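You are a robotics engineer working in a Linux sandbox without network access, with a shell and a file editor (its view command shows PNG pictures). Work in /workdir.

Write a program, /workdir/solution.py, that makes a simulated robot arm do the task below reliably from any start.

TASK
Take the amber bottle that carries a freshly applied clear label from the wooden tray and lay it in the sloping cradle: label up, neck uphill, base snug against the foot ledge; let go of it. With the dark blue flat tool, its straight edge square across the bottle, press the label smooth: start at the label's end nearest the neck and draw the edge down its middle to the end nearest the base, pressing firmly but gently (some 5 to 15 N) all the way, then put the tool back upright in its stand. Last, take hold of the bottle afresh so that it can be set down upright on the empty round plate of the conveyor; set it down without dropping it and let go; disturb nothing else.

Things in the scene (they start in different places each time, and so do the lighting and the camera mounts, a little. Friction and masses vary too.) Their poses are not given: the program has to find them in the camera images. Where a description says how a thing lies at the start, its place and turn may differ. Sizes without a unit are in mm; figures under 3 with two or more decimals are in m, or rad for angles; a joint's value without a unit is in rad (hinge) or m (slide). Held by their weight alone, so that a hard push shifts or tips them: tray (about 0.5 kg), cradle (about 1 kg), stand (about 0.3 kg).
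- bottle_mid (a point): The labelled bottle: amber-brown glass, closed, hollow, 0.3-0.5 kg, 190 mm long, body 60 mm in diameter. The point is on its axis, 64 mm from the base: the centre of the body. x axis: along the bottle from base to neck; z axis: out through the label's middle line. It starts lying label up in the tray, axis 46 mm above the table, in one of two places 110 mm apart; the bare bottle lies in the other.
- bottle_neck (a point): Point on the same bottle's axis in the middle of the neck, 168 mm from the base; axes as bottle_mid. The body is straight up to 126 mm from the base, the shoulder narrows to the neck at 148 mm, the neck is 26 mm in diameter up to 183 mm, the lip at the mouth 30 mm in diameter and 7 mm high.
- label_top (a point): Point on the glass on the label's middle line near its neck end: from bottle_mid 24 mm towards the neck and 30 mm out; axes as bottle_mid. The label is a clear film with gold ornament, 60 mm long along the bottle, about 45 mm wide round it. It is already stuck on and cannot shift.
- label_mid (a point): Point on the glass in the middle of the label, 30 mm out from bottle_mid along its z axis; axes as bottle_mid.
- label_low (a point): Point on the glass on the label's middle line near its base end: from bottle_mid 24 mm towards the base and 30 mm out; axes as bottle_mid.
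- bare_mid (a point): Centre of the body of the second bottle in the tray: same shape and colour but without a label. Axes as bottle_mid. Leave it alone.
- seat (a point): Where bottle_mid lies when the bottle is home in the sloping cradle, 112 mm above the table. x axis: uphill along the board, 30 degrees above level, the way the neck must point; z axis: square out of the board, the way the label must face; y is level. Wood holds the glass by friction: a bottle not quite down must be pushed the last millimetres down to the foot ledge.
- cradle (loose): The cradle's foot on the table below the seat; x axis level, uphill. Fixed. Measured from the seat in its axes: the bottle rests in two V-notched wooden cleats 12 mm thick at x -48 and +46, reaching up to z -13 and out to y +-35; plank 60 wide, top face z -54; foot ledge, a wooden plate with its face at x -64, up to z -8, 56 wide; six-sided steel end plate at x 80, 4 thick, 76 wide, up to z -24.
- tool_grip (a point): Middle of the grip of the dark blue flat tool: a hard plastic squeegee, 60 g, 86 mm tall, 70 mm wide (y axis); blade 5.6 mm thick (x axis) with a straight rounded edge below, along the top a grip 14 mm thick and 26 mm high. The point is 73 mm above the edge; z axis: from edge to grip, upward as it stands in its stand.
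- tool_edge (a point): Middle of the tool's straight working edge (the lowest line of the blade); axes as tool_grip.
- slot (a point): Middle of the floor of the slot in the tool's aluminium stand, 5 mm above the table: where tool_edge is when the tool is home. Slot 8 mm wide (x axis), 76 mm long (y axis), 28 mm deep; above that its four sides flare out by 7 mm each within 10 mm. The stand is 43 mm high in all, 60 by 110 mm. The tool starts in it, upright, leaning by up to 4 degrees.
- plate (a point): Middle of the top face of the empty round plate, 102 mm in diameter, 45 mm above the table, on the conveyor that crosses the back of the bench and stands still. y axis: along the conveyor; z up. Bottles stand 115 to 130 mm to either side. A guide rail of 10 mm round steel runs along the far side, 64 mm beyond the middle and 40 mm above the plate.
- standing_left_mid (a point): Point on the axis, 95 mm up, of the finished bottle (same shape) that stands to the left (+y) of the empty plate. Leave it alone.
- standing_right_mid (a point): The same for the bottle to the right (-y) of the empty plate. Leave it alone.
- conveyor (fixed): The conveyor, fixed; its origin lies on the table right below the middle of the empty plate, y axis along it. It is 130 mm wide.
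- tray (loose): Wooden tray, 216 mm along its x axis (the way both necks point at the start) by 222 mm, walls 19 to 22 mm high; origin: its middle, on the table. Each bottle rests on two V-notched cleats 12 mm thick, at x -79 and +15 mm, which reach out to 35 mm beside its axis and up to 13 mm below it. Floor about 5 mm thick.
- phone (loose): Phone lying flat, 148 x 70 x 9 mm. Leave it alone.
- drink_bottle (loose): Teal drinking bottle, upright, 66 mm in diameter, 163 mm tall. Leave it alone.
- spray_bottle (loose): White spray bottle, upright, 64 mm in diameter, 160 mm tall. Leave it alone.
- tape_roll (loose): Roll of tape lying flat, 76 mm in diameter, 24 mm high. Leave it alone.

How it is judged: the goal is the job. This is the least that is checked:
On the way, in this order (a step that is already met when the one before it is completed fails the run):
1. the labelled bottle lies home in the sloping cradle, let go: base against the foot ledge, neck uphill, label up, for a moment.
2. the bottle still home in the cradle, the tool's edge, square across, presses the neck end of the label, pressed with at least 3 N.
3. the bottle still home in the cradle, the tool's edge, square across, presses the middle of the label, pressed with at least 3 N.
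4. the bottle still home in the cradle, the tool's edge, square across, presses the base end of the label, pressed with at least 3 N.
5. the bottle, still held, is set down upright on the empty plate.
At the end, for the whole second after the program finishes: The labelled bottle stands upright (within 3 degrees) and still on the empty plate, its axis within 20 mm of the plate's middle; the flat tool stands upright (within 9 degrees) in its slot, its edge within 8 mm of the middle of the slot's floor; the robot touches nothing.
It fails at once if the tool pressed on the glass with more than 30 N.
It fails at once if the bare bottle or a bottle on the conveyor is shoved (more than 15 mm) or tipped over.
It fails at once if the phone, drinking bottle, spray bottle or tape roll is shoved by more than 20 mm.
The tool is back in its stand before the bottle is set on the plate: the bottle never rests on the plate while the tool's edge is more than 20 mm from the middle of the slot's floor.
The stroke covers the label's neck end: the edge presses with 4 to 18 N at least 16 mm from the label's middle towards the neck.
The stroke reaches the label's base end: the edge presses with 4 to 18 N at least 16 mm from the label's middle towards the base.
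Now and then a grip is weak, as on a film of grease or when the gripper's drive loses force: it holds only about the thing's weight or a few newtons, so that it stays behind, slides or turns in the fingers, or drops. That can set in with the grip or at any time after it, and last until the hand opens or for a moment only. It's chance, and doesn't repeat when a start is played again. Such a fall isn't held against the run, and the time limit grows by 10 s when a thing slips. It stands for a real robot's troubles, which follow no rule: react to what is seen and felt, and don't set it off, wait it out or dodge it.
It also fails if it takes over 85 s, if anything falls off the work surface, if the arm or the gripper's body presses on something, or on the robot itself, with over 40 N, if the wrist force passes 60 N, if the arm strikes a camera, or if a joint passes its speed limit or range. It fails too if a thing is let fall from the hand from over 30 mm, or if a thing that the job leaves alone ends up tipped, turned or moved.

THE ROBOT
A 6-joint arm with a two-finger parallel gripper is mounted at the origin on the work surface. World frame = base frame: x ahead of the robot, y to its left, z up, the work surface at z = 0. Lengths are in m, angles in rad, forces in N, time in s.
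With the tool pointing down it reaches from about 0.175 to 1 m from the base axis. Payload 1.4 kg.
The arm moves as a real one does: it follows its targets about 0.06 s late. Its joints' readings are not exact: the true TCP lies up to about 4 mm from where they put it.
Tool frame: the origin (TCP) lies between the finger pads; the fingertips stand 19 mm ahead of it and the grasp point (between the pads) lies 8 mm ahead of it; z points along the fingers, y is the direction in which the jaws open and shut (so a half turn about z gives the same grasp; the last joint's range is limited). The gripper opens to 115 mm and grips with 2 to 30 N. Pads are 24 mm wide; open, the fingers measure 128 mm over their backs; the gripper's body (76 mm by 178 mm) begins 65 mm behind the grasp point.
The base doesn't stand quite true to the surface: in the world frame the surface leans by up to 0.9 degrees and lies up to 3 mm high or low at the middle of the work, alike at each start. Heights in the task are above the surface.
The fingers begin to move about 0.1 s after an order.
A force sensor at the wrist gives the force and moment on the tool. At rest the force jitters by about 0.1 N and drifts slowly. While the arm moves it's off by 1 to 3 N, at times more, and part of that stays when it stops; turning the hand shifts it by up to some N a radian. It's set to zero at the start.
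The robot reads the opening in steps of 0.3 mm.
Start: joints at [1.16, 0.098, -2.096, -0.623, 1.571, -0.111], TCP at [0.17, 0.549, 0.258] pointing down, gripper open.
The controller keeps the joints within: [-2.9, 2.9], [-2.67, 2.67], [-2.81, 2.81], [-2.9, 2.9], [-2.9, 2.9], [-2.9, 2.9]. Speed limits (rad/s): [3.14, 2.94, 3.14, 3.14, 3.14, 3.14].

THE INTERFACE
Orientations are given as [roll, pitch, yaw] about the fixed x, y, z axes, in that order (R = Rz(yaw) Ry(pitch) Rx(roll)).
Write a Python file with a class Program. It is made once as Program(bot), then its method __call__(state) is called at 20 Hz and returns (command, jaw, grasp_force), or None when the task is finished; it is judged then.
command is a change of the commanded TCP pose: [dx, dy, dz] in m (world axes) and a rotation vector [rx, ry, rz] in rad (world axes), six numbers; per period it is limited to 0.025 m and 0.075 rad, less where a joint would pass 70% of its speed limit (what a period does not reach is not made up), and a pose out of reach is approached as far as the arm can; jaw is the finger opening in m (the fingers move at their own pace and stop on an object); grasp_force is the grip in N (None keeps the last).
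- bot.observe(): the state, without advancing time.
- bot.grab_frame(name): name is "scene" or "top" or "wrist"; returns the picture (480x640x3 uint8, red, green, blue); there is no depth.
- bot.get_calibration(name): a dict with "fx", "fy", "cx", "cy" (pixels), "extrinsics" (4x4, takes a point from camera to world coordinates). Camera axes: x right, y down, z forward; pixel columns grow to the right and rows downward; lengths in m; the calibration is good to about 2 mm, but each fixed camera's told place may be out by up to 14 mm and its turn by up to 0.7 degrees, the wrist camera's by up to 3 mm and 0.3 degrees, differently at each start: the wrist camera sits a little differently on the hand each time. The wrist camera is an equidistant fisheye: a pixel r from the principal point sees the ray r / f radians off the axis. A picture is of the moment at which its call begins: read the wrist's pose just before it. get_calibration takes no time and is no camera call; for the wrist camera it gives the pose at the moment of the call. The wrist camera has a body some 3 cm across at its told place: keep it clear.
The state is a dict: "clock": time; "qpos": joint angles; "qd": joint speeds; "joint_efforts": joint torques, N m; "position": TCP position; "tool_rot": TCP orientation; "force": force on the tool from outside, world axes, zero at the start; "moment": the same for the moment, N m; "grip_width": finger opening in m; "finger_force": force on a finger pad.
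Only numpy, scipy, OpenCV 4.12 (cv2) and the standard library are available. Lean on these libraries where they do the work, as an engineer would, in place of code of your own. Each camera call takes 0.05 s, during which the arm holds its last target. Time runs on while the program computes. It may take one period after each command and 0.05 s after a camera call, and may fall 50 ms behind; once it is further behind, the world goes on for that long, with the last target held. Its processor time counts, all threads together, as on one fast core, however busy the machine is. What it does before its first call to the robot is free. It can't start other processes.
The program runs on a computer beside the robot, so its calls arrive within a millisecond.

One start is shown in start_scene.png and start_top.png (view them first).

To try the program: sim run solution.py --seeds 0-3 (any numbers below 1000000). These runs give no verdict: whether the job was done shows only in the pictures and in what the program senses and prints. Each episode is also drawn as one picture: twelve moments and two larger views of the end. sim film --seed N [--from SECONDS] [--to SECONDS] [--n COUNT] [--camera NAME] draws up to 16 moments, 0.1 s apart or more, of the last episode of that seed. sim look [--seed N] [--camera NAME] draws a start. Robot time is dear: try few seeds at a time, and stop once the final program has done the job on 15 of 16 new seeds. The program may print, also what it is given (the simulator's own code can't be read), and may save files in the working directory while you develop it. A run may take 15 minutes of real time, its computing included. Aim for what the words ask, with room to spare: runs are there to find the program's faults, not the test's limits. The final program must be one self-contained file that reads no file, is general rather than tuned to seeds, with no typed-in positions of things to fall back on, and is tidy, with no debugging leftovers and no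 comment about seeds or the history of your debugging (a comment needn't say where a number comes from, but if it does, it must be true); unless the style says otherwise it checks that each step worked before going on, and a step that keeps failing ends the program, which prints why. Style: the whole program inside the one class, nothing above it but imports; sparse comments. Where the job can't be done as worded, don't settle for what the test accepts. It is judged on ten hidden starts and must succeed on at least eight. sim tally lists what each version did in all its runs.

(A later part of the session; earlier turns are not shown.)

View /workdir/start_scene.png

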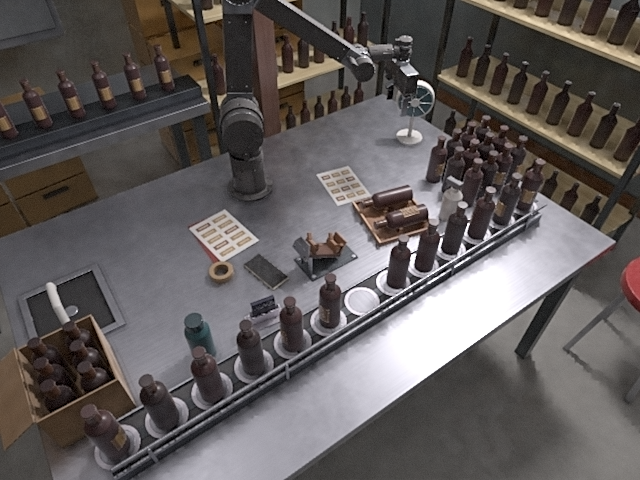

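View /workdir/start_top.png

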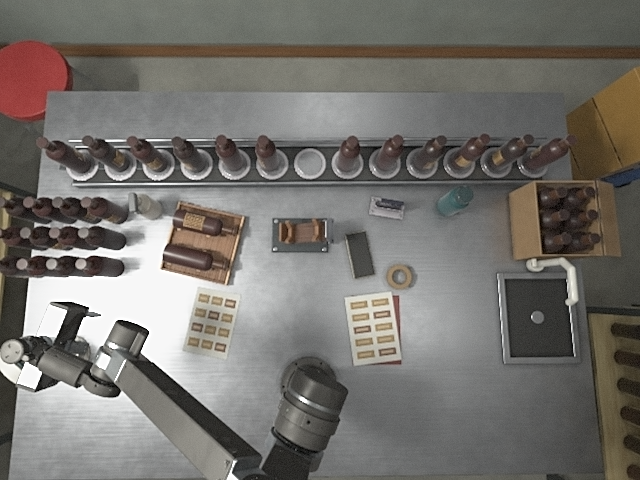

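```bash
cd /workdir; python3 show.py "" t 4.8 10.8 2; echo;  python3 show.py "" t 14.8 16 3; python3 show.py "" t 18.6 23.6 2; echo; python3 show.py "" t 26 28.6 2;echo; python3 show.py "" t 33 35 3; python3 show.py "" t 38.2 40.6 2; python3 show.py "" "[5,6,10,11]" 2 2
```

View /workdir/m.png

View /workdir/pics/film_6_0.png

```text
4.89 [425.6 201.6  72.1] [ -0.5   0.1 -17.8] F [-0.1 -0.   0.2] M [ 1.3  0.5 -0.1] w 85.0 ff 0.0 load_cradle:90 take:84 move:208
4.99 [424.3 201.2  53.9] [ 0.8  0.5 -6.7] F [ 0.3  0.  -0.6] M [0.  1.7 0.8] w 85.0 ff 0.0 load_cradle:90 take:84 move:208
5.09 [423.2 200.8  43.9] [1.9 0.8 2.3] F [-0.6  0.1 -1.3] M [ 0.2  2.  -0.9] w 85.0 ff 0.0 load_cradle:90 take:84 move:208
5.19 [424.2 201.1  44.5] [0.9 0.5 1.8] F [-0.7 -0.4 -0.3] M [-0.8  3.3 -0.4] w 85.0 ff 0.0 take:84 move:209 settle:220
5.29 [425.9 201.7  47.8] [-0.8 -0.  -1.6] F [-0.2 -0.1  0.1] M [0.3 0.8 0.1] w 85.0 ff 0.0 take:84 move:209 settle:220
5.39 [426.4 201.8  49. ] [-1.3 -0.2 -2.7] F [-0.4  0.2  0. ] M [ 0.3  0.9 -0.7] w 85.0 ff 0.0 load_cradle:90 take:85 close:248
5.49 [426.4 201.9  48.9] [-1.2 -0.3 -2.6] F [-0.3  0.1  0. ] M [-0.1  1.1 -0.4] w 85.0 ff 0.0 load_cradle:90 take:85 close:248
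5.59 [426.1 201.9  48.3] [-0.9 -0.3 -2.1] F [-0.6  0.2 -0. ] M [-0.5  1.7 -0.1] w 75.3 ff 0.0 load_cradle:90 take:85 close:248
5.69 [425.2 201.9  47.3] [-0.1 -0.2 -1.1] F [-2.4  0.6 -1.4] M [ 6.6 22.6  2.6] w 60.0 ff 3.8 load_cradle:90 take:85 close:248
5.79 [425.6 201.8  47.3] [-0.5 -0.2 -1. ] F [-0.7 -0.8  3.6] M [-12.5  11.8  -0.2] w 59.3 ff 30.0 load_cradle:90 take:85 close:248
5.94 [425.6 201.8  47.3] [-0.5 -0.2 -0. ] F [-1.1 -0.8  3.9] M [-15.1  17.5  -1. ] w 59.3 ff 30.0 run:48 load_cradle:93 move:208
6.04 [425.5 201.8  47.4] [-0.4 -0.1  4.9] F [ 2.8  0.5 -0.9] M [  7.8 -50.   -3.1] w 59.3 ff 30.0 run:48 load_cradle:93 move:208
6.14 [424.  201.3  49.6] [ 1.1  0.3 10.7] F [-0.7  0.1 -4.1] M [-3.5  1.9 -0.1] w 59.3 ff 30.0 run:48 load_cradle:93 move:208
6.24 [424.  201.3  58.3] [1.1 0.3 6.9] F [-0.9 -0.  -3.2] M [-1.8  1.7 -0.2] w 59.3 ff 30.0 run:48 load_cradle:93 move:208
6.34 [426.  202.   67.6] [-0.8 -0.3 -1.4] F [-0.3  0.1 -2.1] M [ 0.7 -2.3 -0.6] w 59.3 ff 30.0 run:48 load_cradle:93 move:208
6.44 [426.4 202.1  69.6] [-1.2 -0.5 -3.4] F [-0.3  0.2 -3. ] M [-1.9  0.9  0.1] w 59.3 ff 30.0 load_cradle:93 move:209 settle:220
6.54 [425.5 201.9  67.7] [-0.3 -0.2 -1.4] F [-0.5 -0.1 -3.1] M [-0.7  1.5  0.1] w 59.3 ff 30.0 load_cradle:93 move:209 settle:220
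6.64 [424.8 201.6  66.2] [0.3 0.  0.6] F [-0.3  0.1 -3.2] M [-1.   1.9  0.2] w 59.3 ff 30.0 run:48 load_cradle:96 move:208
6.79 [424.5 201.5  66. ] [0.6 0.1 8.8] F [-0.3  0.2 -3.5] M [-0.3 -0.9 -0.3] w 59.3 ff 30.0 run:48 load_cradle:96 move:208
6.89 [422.9 201.   70.1] [ 2.2  0.6 26.7] F [-0.2 -0.  -4.3] M [-0.2 -1.   0.4] w 59.3 ff 30.0 run:48 load_cradle:96 move:208
6.99 [421.5 200.5  88.2] [ 4.  -0.4 36.7] F [ 0.  -0.  -4.4] M [-1.4 -2.1 -0.2] w 59.3 ff 30.0 run:48 load_cradle:96 move:208
7.09 [422.4 199.9 119.2] [  5.3 -10.3  26.3] F [-1.2  1.2 -2.3] M [ 6.9  5.9 -0.2] w 59.3 ff 30.0 run:48 load_cradle:96 move:208
7.19 [427.8 191.8 147.9] [  4.9 -25.5   7.1] F [-0.6  1.9 -0.5] M [17.1  3.5  0.2] w 59.3 ff 30.0 run:48 load_cradle:96 move:208
7.29 [434.4 170.3 161.3] [  4.4 -32.7  -1.6] F [-0.7  0.8 -2.1] M [11.7  2.2  0.4] w 59.3 ff 30.0 run:48 load_cradle:96 move:208
7.39 [439.1 141.  163. ] [  5.9 -32.5   1. ] F [-0.8  0.6 -2.1] M [11.3  6.5 -1.7] w 59.3 ff 30.0 run:48 load_cradle:96 move:208
7.49 [443.8 111.2 164.3] [  7.3 -31.7   4.1] F [-0.7  0.5 -2.8] M [19.   8.9 -1.5] w 59.3 ff 30.0 run:48 load_cradle:96 move:208
7.59 [450.1  82.1 168.4] [  7.3 -31.6   4.3] F [-0.5  0.1 -3.9] M [24.8  9.8  0. ] w 59.3 ff 30.0 run:48 load_cradle:96 move:208
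7.69 [456.8  53.2 173.9] [  6.7 -31.7   3.2] F [-1.   0.4 -2.9] M [30.1 10.9  0.5] w 59.3 ff 30.0 run:48 load_cradle:96 move:208
7.79 [463.2  24.2 178.7] [  6.5 -31.7   2.6] F [-0.4  0.5 -3. ] M [36.  13.1 -0.4] w 59.3 ff 30.0 run:48 load_cradle:96 move:208
7.89 [469.4  -4.6 183. ] [  5.7 -28.5  -1.8] F [ 0.1  0.5 -2.8] M [41.1 15.2 -1. ] w 59.3 ff 30.0 run:48 load_cradle:96 move:208
7.99 [475.6 -30.6 184.7] [  2.6 -17.6 -17.5] F [-1.2 -1.4 -2.3] M [31.1 13.7 -1.2] w 59.3 ff 30.0 run:48 load_cradle:96 move:208
8.09 [480.1 -46.9 174.3] [ -1.   -6.3 -29.4] F [-0.2 -0.9 -1.3] M [30.4 11.3  0.2] w 59.3 ff 30.0 run:48 load_cradle:96 move:208
8.19 [479.8 -52.6 149. ] [ -0.6  -1.9 -16.7] F [-0.3  0.1 -3.8] M [48.3 15.7  1. ] w 59.3 ff 30.0 run:48 load_cradle:96 move:208
8.29 [476.9 -53.9 127.7] [ 2.3 -0.9  2.5] F [-0.  -0.2 -5.9] M [59.  20.7 -0.9] w 59.3 ff 30.0 run:48 load_cradle:96 move:208
8.39 [476.8 -54.  124.8] [ 2.4 -0.8  5.4] F [-0.5 -0.2 -4. ] M [54.5 18.  -0.9] w 59.3 ff 30.0 load_cradle:96 move:209 settle:220
8.49 [479.  -54.2 131. ] [ 0.2 -0.6 -0.8] F [-0.4  0.  -3. ] M [48.5 16.7 -0.1] w 59.3 ff 30.0 load_cradle:96 move:209 settle:220
8.59 [480.3 -54.3 134.2] [-1.1 -0.5 -4. ] F [-0.3 -0.  -3.4] M [48.6 15.6 -0.3] w 59.3 ff 30.0 run:48 load_cradle:98 tare:227
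8.74 [480.4 -54.4 134.4] [-1.2 -0.4 -4.2] F [-0.5 -0.1 -3.7] M [50.8 18.8 -1. ] w 59.3 ff 30.0 run:48 load_cradle:98 tare:227
8.84 [480.4 -54.5 134.5] [-1.1 -0.9 -5.3] F [-0.1  0.1 -0. ] M [51.5 19.3 -1.2] w 59.3 ff 30.0 load_cradle:100 feel:240 comply:235
8.94 [480.5 -55.1 133.8] [-1.3 -0.2 -5.3] F [-0.4  1.2  2.2] M [48.6 22.  -4.5] w 59.3 ff 31.3 load_cradle:101 feel:240 comply:235
9.04 [479.9 -55.3 130.9] [-0.8  0.9 -3. ] F [-0.2 -0.1  0. ] M [53.  20.4 -1. ] w 59.3 ff 30.0 load_cradle:101 feel:240 comply:235
9.14 [479.3 -55.1 129. ] [-0.3  1.5 -1.7] F [ 0.1 -0.1  0.3] M [50.6 18.6  0.3] w 59.3 ff 30.0 load_cradle:101 feel:240 comply:235
9.24 [479.3 -54.2 128.2] [-0.3  1.4 -1.5] F [ 0.  -0.   0.2] M [49.8 18.4 -0.4] w 59.3 ff 30.0 load_cradle:101 feel:240 comply:235
9.34 [479.2 -53.2 127.5] [-0.3  1.2 -1.4] F [0.2 0.1 0.2] M [50.2 18.1  0.3] w 59.3 ff 30.0 load_cradle:101 feel:240 comply:235
9.44 [479.1 -52.2 126.9] [-0.4  1.  -1.3] F [-0.   0.1  0.4] M [50.8 17.6 -0. ] w 59.3 ff 30.0 load_cradle:101 feel:240 comply:235
9.54 [479.1 -51.2 126.2] [-0.4  0.8 -1.3] F [ 0.2 -0.1 -0.1] M [50.1 16.6 -0.3] w 59.3 ff 30.0 load_cradle:101 feel:240 comply:235
9.64 [479.  -50.4 125.6] [-0.4  0.8 -1.3] F [ 0.3 -0.3  0.3] M [50.  17.3 -0.6] w 59.3 ff 30.0 load_cradle:101 feel:240 comply:235
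9.74 [479.  -50.  125.4] [-0.5  1.2 -1.7] F [-0.1 -2.6  2.1] M [ 0.2 11.4 -9.1] w 59.3 ff 30.0 load_cradle:101 feel:240 comply:235
9.84 [478.9 -49.1 124.8] [-0.6  1.2 -1.6] F [ 0.2 -2.1  2. ] M [ 8.7  8.3 -7.1] w 59.3 ff 30.0 load_cradle:101 feel:240 comply:235
9.94 [478.8 -48.2 124.1] [-0.5  1.  -1.5] F [ 0.2 -2.   1.9] M [ 8.3  8.5 -7.7] w 59.3 ff 30.0 load_cradle:101 feel:240 comply:235
10.04 [478.6 -47.3 123.6] [-0.5  0.6 -1.3] F [-0.6 -2.5  4.5] M [-18.6  13.7  -9.3] w 59.3 ff 30.0 run:48 load_cradle:103 comply:235
10.14 [478.7 -46.8 123.5] [-0.6  0.  -1.1] F [-0.9 -2.4  5.8] M [-27.4  11.1 -12.2] w 59.3 ff 30.0 run:48 load_cradle:103 comply:235
10.24 [478.6 -46.8 123.4] [-0.6 -0.1 -1.1] F [-0.4 -2.5  5.1] M [-22.7   7.2  -9. ] w 59.3 ff 30.0 run:48 load_cradle:103 comply:235
10.34 [478.3 -46.6 123.1] [-0.3 -0.3 -0.9] F [ 0.1 -2.5  4. ] M [-12.2   5.2  -6.8] w 59.3 ff 30.0 run:48 load_cradle:103 comply:235
10.44 [478.1 -46.6 122.9] [-0.1 -0.3 -0.8] F [-0.6 -2.5  5.5] M [-26.7   9.5 -13.1] w 59.3 ff 30.0 run:48 load_cradle:105 release:257
10.54 [478.1 -46.7 122.8] [-0.1 -0.2 -0.7] F [-1.6 -2.5  7.2] M [-40.   19.7 -19.8] w 59.3 ff 30.0 run:48 load_cradle:105 release:257
10.64 [478.  -46.3 122.4] [ 0.  -0.6 -0.2] F [ 0.2 -0.2  3.4] M [26.4 10.2 -0.4] w 69.4 ff 0.0 run:48 load_cradle:105 release:257
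10.74 [477.9 -46.3 122.2] [-0.  -0.3  0.5] F [ 0.2 -0.1  3.4] M [26.6  9.5  0.6] w 81.9 ff 0.0 run:48 load_cradle:106 move:208

14.84 [ 524.  -272.9   94.5] [-0.7 -1.3 -9.7] F [0.3 0.4 2.8] M [-0.4 -1.   0.2] w 39.9 ff 0.0 smooth_label:123 take:84 move:208
14.99 [ 522.7 -272.2   79.8] [ 0.5 -2.   3.2] F [0.5 0.2 3. ] M [ 0.3 -1.  -0. ] w 39.9 ff 0.0 take:84 move:209 settle:220
15.14 [ 523.8 -273.5   83.5] [-0.5 -0.7 -0.5] F [0.2 0.2 3.8] M [-1.5 -0.7 -0. ] w 39.9 ff 0.0 take:84 move:209 settle:220
15.29 [ 524.1 -274.2   85.4] [-0.8  0.  -2.4] F [0.6 0.2 3.8] M [-1.  -1.3 -0.2] w 39.9 ff 0.0 smooth_label:123 take:85 close:248
15.44 [ 523.9 -274.4   85.3] [-0.7  0.2 -2.3] F [0.6 0.1 3.7] M [-1.1 -1.6 -0.2] w 30.2 ff 0.0 smooth_label:123 take:85 close:248
15.59 [ 523.9 -274.5   85.4] [-0.6  0.3 -2.4] F [ 0.7 -0.1  4.6] M [-2.4 -4.4  0.2] w 13.9 ff 29.8 smooth_label:123 take:85 close:248
15.79 [ 523.9 -274.5   85.4] [-0.7  0.3 -0.9] F [0.9 0.1 4.1] M [-0.9 -5.1 -0.3] w 13.9 ff 29.8 run:50 smooth_label:127 move:208
15.94 [ 523.1 -274.    87.1] [ 0.1 -0.2 11.2] F [0.8 0.3 2.3] M [-0.6 -1.9  0.6] w 13.9 ff 29.8 run:50 smooth_label:127 move:208
18.69 [471.    1.3 232.7] [-1.3  0.1 -4.1] F [ 1.  -0.5  3.1] M [29.3  1.1 -0.4] w 13.9 ff 29.8 run:50 smooth_label:134 tare:227
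18.89 [470.4   1.2 232.2] [-0.7  0.2 -3.5] F [ 1.3 -0.6  3. ] M [29.2  1.5  0.9] w 13.9 ff 29.8 run:50 smooth_label:134 tare:227
18.99 [470.2   1.3 232. ] [-0.4 -0.3 -4. ] F [ 0.  -0.1 -0.1] M [29.7  0.8 -0.3] w 13.9 ff 29.8 smooth_label:136 feel:240 comply:235
19.09 [470.4   1.3 231.5] [-0.5 -0.7 -4.3] F [ 0.  -0.3  0.1] M [28.3 -1.4  0.7] w 13.9 ff 29.8 smooth_label:136 feel:240 comply:235
19.19 [470.1   1.2 229.7] [-0.2 -1.1 -3.1] F [-0.3  0.2  0.2] M [30.9  1.5  0.1] w 13.9 ff 29.8 smooth_label:136 feel:240 comply:235
19.29 [470.    0.8 227.8] [-0.  -1.  -1.9] F [-0.2 -0.  -0. ] M [30.1  0.5  0.9] w 13.9 ff 29.8 smooth_label:136 feel:240 comply:235
19.39 [470.    0.2 226.6] [ 0.  -0.9 -1.4] F [-0.1  0.  -0. ] M [29.5  1.1  0.4] w 13.9 ff 29.8 smooth_label:136 feel:240 comply:235
19.49 [470.   -0.3 225.8] [ 0.  -0.7 -1.3] F [ 0.1 -0.1  0.1] M [29.4  0.5  0.9] w 13.9 ff 29.8 smooth_label:136 feel:240 comply:235
19.59 [470.1  -0.8 225.1] [ 0.  -0.6 -1.3] F [0.1 0.2 0.1] M [30.3  0.   0.6] w 13.9 ff 29.8 smooth_label:136 feel:240 comply:235
19.69 [470.1  -1.3 224.4] [-0.  -0.5 -1.3] F [0.  0.  0.2] M [29.   0.2  0.3] w 13.9 ff 29.8 smooth_label:136 feel:240 comply:235
19.79 [470.6  -1.6 224.2] [-0.4 -0.5 -1.4] F [-1.3  2.7  4.5] M [ 32.7  22.7 -12.4] w 13.9 ff 29.8 run:50 smooth_label:138 comply:235
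19.89 [470.8  -1.7 224.1] [-0.7 -0.4 -1.5] F [-1.9  2.9  6.2] M [ 16.6  32.3 -18.6] w 13.9 ff 29.8 run:50 smooth_label:138 comply:235
19.99 [471.   -1.8 224.1] [-0.8 -0.4 -1.7] F [-1.4  3.   6.1] M [ 21.9  25.2 -13.7] w 13.9 ff 29.8 run:50 smooth_label:138 comply:235
20.09 [471.1  -1.9 224.1] [-0.9 -0.4 -1.9] F [-1.7  3.   6.8] M [ 12.7  29.2 -16.6] w 13.9 ff 29.8 run:50 smooth_label:138 comply:235
20.19 [471.2  -2.  224. ] [-1.  -0.4 -1.9] F [-1.8  3.   7.3] M [  6.4  31.1 -18.3] w 13.9 ff 29.8 run:50 smooth_label:138 comply:235
20.29 [471.2  -2.1 224. ] [-1.  -0.3 -2. ] F [-1.9  3.   7.5] M [  3.4  33.2 -19.2] w 13.9 ff 29.8 run:50 smooth_label:138 comply:235
20.39 [471.3  -2.1 224. ] [-1.3  1.4 -3. ] F [-1.6  3.3  7.7] M [  8.7  24.7 -14.4] w 13.9 ff 29.8 run:50 smooth_label:140 comply:235
20.49 [471.4  -1.5 223.6] [-1.6  2.4 -3.7] F [-1.   2.2  8.3] M [-22.1  10.   -7.7] w 13.9 ff 29.9 run:50 smooth_label:140 comply:235
20.59 [471.5  -0.  222.7] [-1.9  2.6 -3.9] F [-0.2  2.1  8.8] M [-33.7   0.7  -4.1] w 13.9 ff 29.9 run:50 smooth_label:140 comply:235
20.69 [471.4   1.6 221.8] [-2.   2.7 -4.1] F [-0.2  2.1  8.9] M [-34.5  -0.5  -2.2] w 13.9 ff 29.9 run:50 smooth_label:140 comply:235
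20.79 [471.3   3.3 220.9] [-2.1  2.7 -4.2] F [-0.5  2.   9.1] M [-35.   -1.5  -3. ] w 13.9 ff 29.9 run:50 smooth_label:140 comply:235
20.89 [471.2   5.  219.9] [-2.2  2.7 -4.2] F [-0.4  1.9  9.3] M [-38.6  -2.7  -1.4] w 13.9 ff 29.9 run:50 smooth_label:140 comply:235
20.99 [471.1   6.7 218.9] [-2.3  2.7 -4.2] F [-0.5  2.   9.5] M [-39.8  -2.7  -1.5] w 13.9 ff 29.9 run:50 smooth_label:140 comply:235
21.09 [470.9   8.4 217.9] [-2.3  2.7 -4.3] F [-0.2  2.1  9.7] M [-41.1  -2.5  -2.2] w 13.9 ff 29.9 run:50 smooth_label:140 comply:235
21.19 [470.8  10.2 217. ] [-2.4  2.7 -4.4] F [-0.2  2.1  9.9] M [-41.8  -3.4  -1.7] w 13.9 ff 29.9 run:50 smooth_label:140 comply:235
21.29 [470.6  11.9 216. ] [-2.4  2.6 -4.3] F [-0.3  2.5  9.6] M [-40.5  -3.5  -1. ] w 13.9 ff 29.9 run:50 smooth_label:140 comply:235
21.39 [470.4  13.6 215. ] [-2.4  2.7 -4.3] F [-0.4  2.3  9.8] M [-42.2  -3.9  -0.9] w 13.9 ff 29.9 run:50 smooth_label:140 comply:235
21.49 [470.2  15.4 214. ] [-2.4  2.7 -4.3] F [-0.5  2.3  9.6] M [-41.9  -2.5  -1.8] w 13.9 ff 29.9 run:50 smooth_label:140 comply:235
21.59 [470.   17.1 213. ] [-2.4  2.6 -4.3] F [-0.3  2.4  9.3] M [-37.6  -6.9   1. ] w 13.9 ff 29.9 run:50 smooth_label:140 comply:235
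21.69 [469.8  18.8 212. ] [-2.4  2.6 -4.3] F [-0.4  2.4 10.1] M [-44.4  -4.3  -1.3] w 13.9 ff 29.9 run:50 smooth_label:140 comply:235
21.79 [469.6  20.6 211. ] [-2.4  2.6 -4.3] F [-0.3  2.6 10.2] M [-43.7  -4.5  -0.5] w 13.9 ff 29.9 run:50 smooth_label:140 comply:235
21.89 [469.4  22.3 210. ] [-2.4  2.6 -4.3] F [-0.3  2.   9.9] M [-44.7  -4.5   0.1] w 13.9 ff 29.9 run:50 smooth_label:140 comply:235
21.99 [469.1  24.  209.1] [-2.4  2.6 -4.3] F [-0.4  2.2 10.3] M [-45.2  -4.8  -1.6] w 13.9 ff 29.9 run:50 smooth_label:140 comply:235
22.09 [468.9  25.8 208. ] [-2.4  2.6 -4.2] F [-0.3  2.2 10.3] M [-45.4  -5.3  -0.6] w 13.9 ff 29.9 run:50 smooth_label:140 comply:235
22.19 [468.7  27.5 207.1] [-2.4  2.6 -4.2] F [-0.2  2.4 10.1] M [-46.3  -5.7  -1.3] w 13.9 ff 29.9 run:50 smooth_label:140 comply:235
22.29 [468.4  29.3 206.1] [-2.3  2.6 -4.2] F [-0.3  2.4 10.5] M [-47.9  -6.   -0. ] w 13.9 ff 29.9 run:50 smooth_label:140 comply:235
22.39 [468.2  31.  205.1] [-2.3  2.6 -4.1] F [-0.4  2.5 10.5] M [-48.9  -6.2  -0.2] w 13.9 ff 29.9 run:50 smooth_label:140 comply:235
22.49 [467.9  32.8 204.1] [-2.2  2.6 -4. ] F [-0.4  2.4 10.5] M [-48.9  -5.6  -0.4] w 13.9 ff 29.9 run:50 smooth_label:140 comply:235
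22.59 [467.6  34.5 203.1] [-2.2  2.6 -4. ] F [-0.4  2.2 10.4] M [-46.4  -5.2  -0.1] w 13.9 ff 29.9 run:50 smooth_label:140 comply:235
22.69 [467.4  36.2 202.1] [-2.1  2.6 -4. ] F [-0.4  2.2 10.3] M [-45.2  -4.6  -0.4] w 13.9 ff 29.9 run:50 smooth_label:140 comply:235
22.79 [467.2  38.  201.1] [-2.1  2.7 -4. ] F [-0.2  2.3 10. ] M [-44.6  -6.   -1.5] w 13.9 ff 29.9 run:50 smooth_label:140 comply:235
22.89 [466.9  39.7 200.1] [-2.1  2.7 -3.9] F [-0.1  2.6 10.2] M [-43.6  -5.   -0.6] w 13.9 ff 29.9 run:50 smooth_label:140 comply:235
22.99 [466.8  41.4 199.1] [-2.1  2.7 -3.9] F [-0.6  2.3 10. ] M [-44.7  -6.   -0.7] w 13.9 ff 29.9 run:50 smooth_label:140 comply:235
23.09 [466.6  43.2 198.2] [-2.   1.8 -3.4] F [-0.4  2.1 10. ] M [-43.6  -6.3  -1.5] w 13.9 ff 29.9 run:50 smooth_label:142 comply:235
23.19 [466.4  44.4 197.5] [-1.9  0.6 -2.7] F [-0.8  3.  10.6] M [-36.9   1.3  -3.2] w 13.9 ff 29.9 run:50 smooth_label:142 comply:235
23.29 [466.4  44.4 197.4] [-1.9  1.1 -1.8] F [-0.5  3.2 10.5] M [-30.   -2.5  -1.1] w 13.9 ff 29.9 run:50 smooth_label:143 move:208
23.39 [466.1  44.8 197.2] [-1.9  3.2  2.7] F [1.  2.2 6.6] M [ -1.3 -26.6  15.1] w 13.9 ff 29.9 run:50 smooth_label:143 move:208
23.49 [463.1  46.7 197.4] [ 0.5  5.8 10.4] F [-0.   0.2 -0.6] M [31.1  0.7  0.3] w 13.9 ff 29.9 run:50 smooth_label:143 move:208
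23.59 [461.8  50.9 204.2] [ 1.3  5.9 11.2] F [ 0.6  0.1 -0. ] M [29.8  0.1 -0.5] w 13.9 ff 29.9 run:50 smooth_label:143 move:208

26.09 [ 525.1 -275.1  135.7] [-1.1  0.5 -4.4] F [-0.5  0.6  0.3] M [-0.6 -0.9  0.1] w 13.9 ff 29.9 run:50 smooth_label:147 tare:227
26.19 [ 525.  -275.1  135.7] [-1.1  0.5 -4.5] F [-0.1  0.  -0.1] M [-1.5 -0.8 -0.3] w 13.9 ff 29.9 run:50 smooth_label:148 move:208
26.29 [ 525.1 -275.1  135.7] [-1.2  0.6 -6.1] F [0.  0.1 0.1] M [ 0.6 -1.4  0.1] w 13.9 ff 29.9 run:50 smooth_label:148 move:208
26.39 [ 525.3 -275.3  134.3] [-1.4  0.7 -9. ] F [ 0.2 -0.4  0.5] M [-0.3 -0.3  0.2] w 13.9 ff 29.9 run:50 smooth_label:148 move:208
26.49 [ 525.2 -275.2  129.2] [-1.3  0.6 -9.8] F [0.1 0.1 0.6] M [-0.7 -0.7  0.5] w 13.9 ff 29.9 run:50 smooth_label:148 move:208
26.59 [ 524.3 -274.6  121.1] [-0.4  0.1 -7.7] F [-0.3 -0.   0.3] M [-0.7 -1.  -0.1] w 13.9 ff 29.9 run:50 smooth_label:148 move:208
26.69 [ 523.8 -274.2  113.4] [ 0.2 -0.4 -6.1] F [-0.2  0.4 -0.2] M [-0.3 -0.8 -0.9] w 13.9 ff 29.9 run:50 smooth_label:148 move:208
26.79 [ 523.8 -274.2  107.4] [ 0.1 -0.3 -6. ] F [-0.4  0.1 -0.1] M [-0.9 -0.7 -0.7] w 13.9 ff 29.9 run:50 smooth_label:148 move:208
26.89 [ 523.8 -274.2  101.6] [ 0.1 -0.3 -6. ] F [-0.6  0.7 -0.1] M [ 6.2 10.7 -0. ] w 13.9 ff 29.9 run:50 smooth_label:148 move:208
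26.99 [ 523.8 -274.2   96. ] [ 0.1 -0.3 -4.3] F [-0.5  0.1 -0. ] M [ 3.   5.1 -0.9] w 13.9 ff 29.9 run:50 smooth_label:148 move:208
27.09 [ 523.7 -274.2   91.5] [ 0.2 -0.3 -1.1] F [ 0.3 -0.  -0.5] M [-0.2 -2.   0.7] w 13.9 ff 29.9 run:50 smooth_label:148 move:208
27.19 [ 523.7 -274.1   89.9] [ 0.3 -0.4  0.5] F [-0.1  0.1 -0.1] M [ 0.2 -0.8 -0.7] w 13.9 ff 29.9 smooth_label:148 move:209 settle:220
27.29 [ 523.8 -274.2   90.1] [ 0.1 -0.3 -0.7] F [-0.1  0.2 -0. ] M [3.2 4.2 0.5] w 13.9 ff 29.9 smooth_label:149 feel:240 comply:235
27.39 [ 524.  -274.4   90.3] [-0.1 -0.2 -1.9] F [-0.4  0.4 -0.2] M [ 5.6  9.  -0.2] w 13.9 ff 29.9 smooth_label:149 feel:240 comply:235
27.49 [ 524.2 -274.5   89.9] [-0.3 -0.1 -2.5] F [-0.3  0.5  0.4] M [ 5.6  8.7 -0.6] w 13.9 ff 29.9 smooth_label:149 feel:240 comply:235
27.59 [ 524.2 -274.4   88.6] [-0.3 -0.1 -2.2] F [-0.   0.3  0.2] M [ 0.4 -1.  -0.9] w 13.9 ff 29.9 smooth_label:149 feel:240 comply:235
27.69 [ 524.1 -274.4   87.2] [-0.1 -0.2 -1.8] F [-0.   0.  -0.2] M [-0.6 -0.8  0.7] w 13.9 ff 29.9 smooth_label:149 feel:240 comply:235
27.79 [ 524.  -274.3   85.9] [-0.1 -0.2 -1.6] F [-0.   0.1  0. ] M [-1.1 -0.7  0.2] w 13.9 ff 29.9 smooth_label:149 feel:240 comply:235
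27.89 [ 524.3 -274.5   85.3] [-0.3 -0.  -1.4] F [-1.1  0.7  6.6] M [17.7 28.4  0.2] w 13.9 ff 29.9 run:50 smooth_label:150 release:257
27.99 [ 524.6 -274.7   85.2] [-0.6  0.2 -1.3] F [-1.8  1.   8.5] M [25.  41.4  0.9] w 13.9 ff 29.9 run:50 smooth_label:150 release:257
28.09 [ 524.2 -274.4   84.6] [-0.3 -0.1 -0.8] F [-0.1  0.2  0.3] M [1.4 1.3 0.4] w 23.6 ff 0.0 run:50 smooth_label:150 release:257
28.19 [ 524.1 -274.4   84.4] [-0.2 -0.1  0.2] F [-0.1 -0.   0.7] M [-0.3 -1.3  0.5] w 36.8 ff 0.0 run:50 smooth_label:151 move:208
28.29 [ 523.7 -274.2   84.2] [ 0.2 -0.4 11.1] F [-0.1  0.1  0.3] M [ 0.5 -0.8 -0.2] w 39.6 ff 0.0 run:50 smooth_label:151 move:208
28.39 [ 522.  -273.    89.4] [ 1.8 -1.5 31.2] F [ 0.1  0.  -1.1] M [-0.7 -0.9 -0.1] w 39.9 ff 0.0 run:50 smooth_label:151 move:208
28.49 [ 521.  -272.3  111.8] [ 2.8 -2.2 28.1] F [-0.4 -0.2 -0.8] M [ 1.3 -0.2  0.3] w 39.9 ff 0.0 run:50 smooth_label:151 move:208
28.59 [ 523.7 -274.1  140.6] [ 0.  -0.4  3.2] F [-0.2 -0.2  1.4] M [ 0.9 -1.4 -0.1] w 39.9 ff 0.0 run:50 smooth_label:151 move:208

33.14 [476.1 -49.8 130.9] [ 0.7 -1.3 -6.1] F [ 0.2  0.4 -0.6] M [ 0.7  1.4 -1.1] w 85.0 ff 0.0 deliver:163 take:84 move:208
33.29 [475.2 -49.6 120.5] [ 1.5 -1.4  3.5] F [-0.4  0.4  0.2] M [-0.1 -0.   0.7] w 85.0 ff 0.0 take:84 move:209 settle:220
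33.44 [476.9 -50.3 124.8] [-0.1 -0.7 -0.9] F [-0.5  0.   0.8] M [-0.4  1.4 -0. ] w 85.0 ff 0.0 take:84 move:209 settle:220
33.59 [477.4 -50.8 126.1] [-0.6 -0.3 -2.2] F [-0.6  0.2  0.4] M [ 0.5  1.8 -0. ] w 85.0 ff 0.0 deliver:163 take:85 close:248
33.74 [477.4 -50.9 126.1] [-0.6 -0.1 -2.2] F [-0.7  0.1  0.3] M [ 1.1  1.6 -0. ] w 75.3 ff 0.0 deliver:163 take:85 close:248
33.89 [477.3 -51.  126.1] [-0.5 -0.1 -2.2] F [-1.1  0.3  0.9] M [3.3 9.1 1.1] w 59.0 ff 30.0 deliver:163 take:85 close:248
34.09 [477.3 -51.  126.1] [-0.6  0.2 -1.2] F [-1.1  0.3  0.8] M [3.2 9.  0.8] w 59.0 ff 30.0 run:51 deliver:166 move:208
34.24 [476.5 -50.6 126.9] [0.  1.9 6.8] F [-0.1 -0.1 -2.8] M [-3.9 -6.7  0.4] w 59.0 ff 30.0 run:51 deliver:166 move:208
34.39 [475.2 -48.1 136.6] [1.  1.5 6.4] F [-1.3 -0.2 -3. ] M [-1.4  1.8  0.3] w 59.0 ff 30.0 run:51 deliver:166 move:208
34.54 [477.5 -46.6 147.8] [-1.3  0.3 -3.6] F [-0.6  0.6 -1.4] M [-1.1 -0.   0.5] w 59.0 ff 30.0 run:51 deliver:166 move:208
34.69 [476.9 -46.3 146.3] [-0.7 -0.  -2. ] F [-0.7  0.1 -2.3] M [-1.4  1.7  0.2] w 59.0 ff 30.0 deliver:166 move:209 settle:220
34.89 [476.3 -46.1 144.5] [-0.1 -0.2  2.2] F [-0.6  0.2 -2.4] M [-3.   0.6  0.3] w 59.0 ff 30.0 run:51 deliver:170 move:208
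38.24 [690.3 -52.2 143. ] [-0.1 -0.1 -0.5] F [ 0.1 -1.1 -2.9] M [ -3.  -96.7   1.2] w 59.0 ff 30.0 deliver:170 move:209 settle:220
38.39 [690.6 -52.3 143.9] [-0.4 -0.1 -1.4] F [ 0.2 -0.7 -3.4] M [ -3.5 -97.2   0.8] w 59.0 ff 30.0 run:51 deliver:172 tare:227
38.49 [690.6 -52.3 143.9] [-0.4 -0.1 -2. ] F [-0.  0. -0.] M [ -4.  -97.4   0. ] w 59.0 ff 30.0 deliver:173 feel:240 comply:235
38.59 [690.8 -52.3 143.8] [-0.6 -0.  -3.1] F [-0.  -0.1  0.1] M [ -3.2 -95.5   0.7] w 59.0 ff 30.0 deliver:173 feel:240 comply:235
38.69 [690.8 -52.3 142.8] [-0.6 -0.1 -3.3] F [ 0.1  0.  -0.1] M [ -4.  -96.6   0.5] w 59.0 ff 30.0 deliver:173 feel:240 comply:235
38.79 [690.5 -52.3 140.9] [-0.3 -0.1 -2.6] F [ 0.1 -0.2  0.1] M [ -3.5 -97.5   1.1] w 59.0 ff 30.0 deliver:173 feel:240 comply:235
38.89 [690.3 -52.2 139. ] [-0.1 -0.2 -2. ] F [-0.2 -0.2  0.1] M [ -3.7 -97.4   0.7] w 59.0 ff 30.0 deliver:173 feel:240 comply:235
38.99 [690.2 -52.2 137.6] [-0.  -0.2 -1.7] F [-0.2  0.3  0.1] M [ -2.2 -97.7   0.1] w 59.0 ff 30.0 deliver:173 feel:240 comply:235
39.09 [690.3 -52.1 136.4] [-0.1 -0.3 -1.8] F [-0.2  0.3  0.1] M [ -2.9 -96.4   0.4] w 59.0 ff 30.0 deliver:173 feel:240 comply:235
39.19 [690.2 -52.1 135.2] [-0.  -0.3 -1.7] F [-0.4  0.3 -0. ] M [ -3.1 -97.2   0.7] w 59.0 ff 30.0 deliver:173 feel:240 comply:235
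39.29 [690.2 -52.1 134. ] [-0.  -0.3 -1.7] F [-0.2 -0.   0.1] M [ -4.3 -97.6   0.3] w 59.0 ff 30.0 deliver:173 feel:240 comply:235
39.39 [690.2 -52.2 133.9] [-0.1 -0.3 -1.4] F [-0.7 -0.5  8.2] M [ 4.5 30.1 12.7] w 59.0 ff 30.0 run:51 deliver:175 comply:235
39.49 [690.3 -52.2 133.9] [-0.2 -0.3 -1.2] F [-0.9 -0.5  8.5] M [ 9.3 38.7 10.2] w 59.0 ff 30.0 run:51 deliver:175 comply:235
39.59 [690.3 -52.2 133.9] [-0.3 -0.4 -1. ] F [-0.9 -0.5  8.6] M [ 9.  39.4 10.2] w 59.0 ff 30.0 run:51 deliver:175 comply:235
39.69 [690.3 -52.2 133.9] [-0.3 -0.4 -0.8] F [-0.9 -0.5  8.5] M [ 9.5 38.8  9.8] w 59.0 ff 30.0 run:51 deliver:175 comply:235
39.79 [690.3 -52.1 133.9] [-0.4 -0.4 -0.8] F [-0.9 -0.6  9. ] M [ 9.6 44.4 11.5] w 59.0 ff 30.0 run:51 deliver:177 release:257
39.89 [690.3 -52.1 133.5] [-0.4 -0.4 -0.4] F [-0.2 -0.5  2.7] M [ -5.6 -54.4   4.5] w 62.5 ff 0.0 run:51 deliver:177 release:257
39.99 [690.  -52.1 133.1] [-0.1 -0.5 -0.1] F [-0.1  0.1  3.1] M [ -2.5 -49.6   0.5] w 76.3 ff 0.0 run:51 deliver:177 release:257
40.09 [689.9 -52.1 133.1] [ 0.3 -0.5  0.2] F [-0.2  0.   3.1] M [ -2.8 -49.7   1.1] w 87.8 ff 0.0 run:51 deliver:178 move:208
40.19 [690.  -52.1 133.1] [ 4.1 -0.5  3.4] F [-0.2  0.   2.8] M [ -3.5 -52.6   1.2] w 89.9 ff 0.0 run:51 deliver:178 move:208
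40.29 [692.1 -52.3 136.5] [ 9.  -0.2 10.9] F [-0.9  0.3  2.3] M [ -2.8 -52.1   1.1] w 89.9 ff 0.0 run:51 deliver:178 move:208
40.39 [699.4 -52.6 146.3] [ 5.3  0.  18.8] F [-0.9  0.   2.4] M [ -4.1 -54.6   1.5] w 89.9 ff 0.0 run:51 deliver:178 move:208
40.49 [705.3 -52.9 162.6] [-0.4  0.3 22.5] F [ 1.1 -0.4  3. ] M [ -3.7 -52.1   1.9] w 89.9 ff 0.0 run:51 deliver:178 move:208
40.59 [705.6 -52.8 181.7] [-0.6  0.3 23.3] F [-0.  -0.2  2.6] M [ -4.4 -51.3   1.3] w 89.9 ff 0.0 run:51 deliver:178 move:208
```

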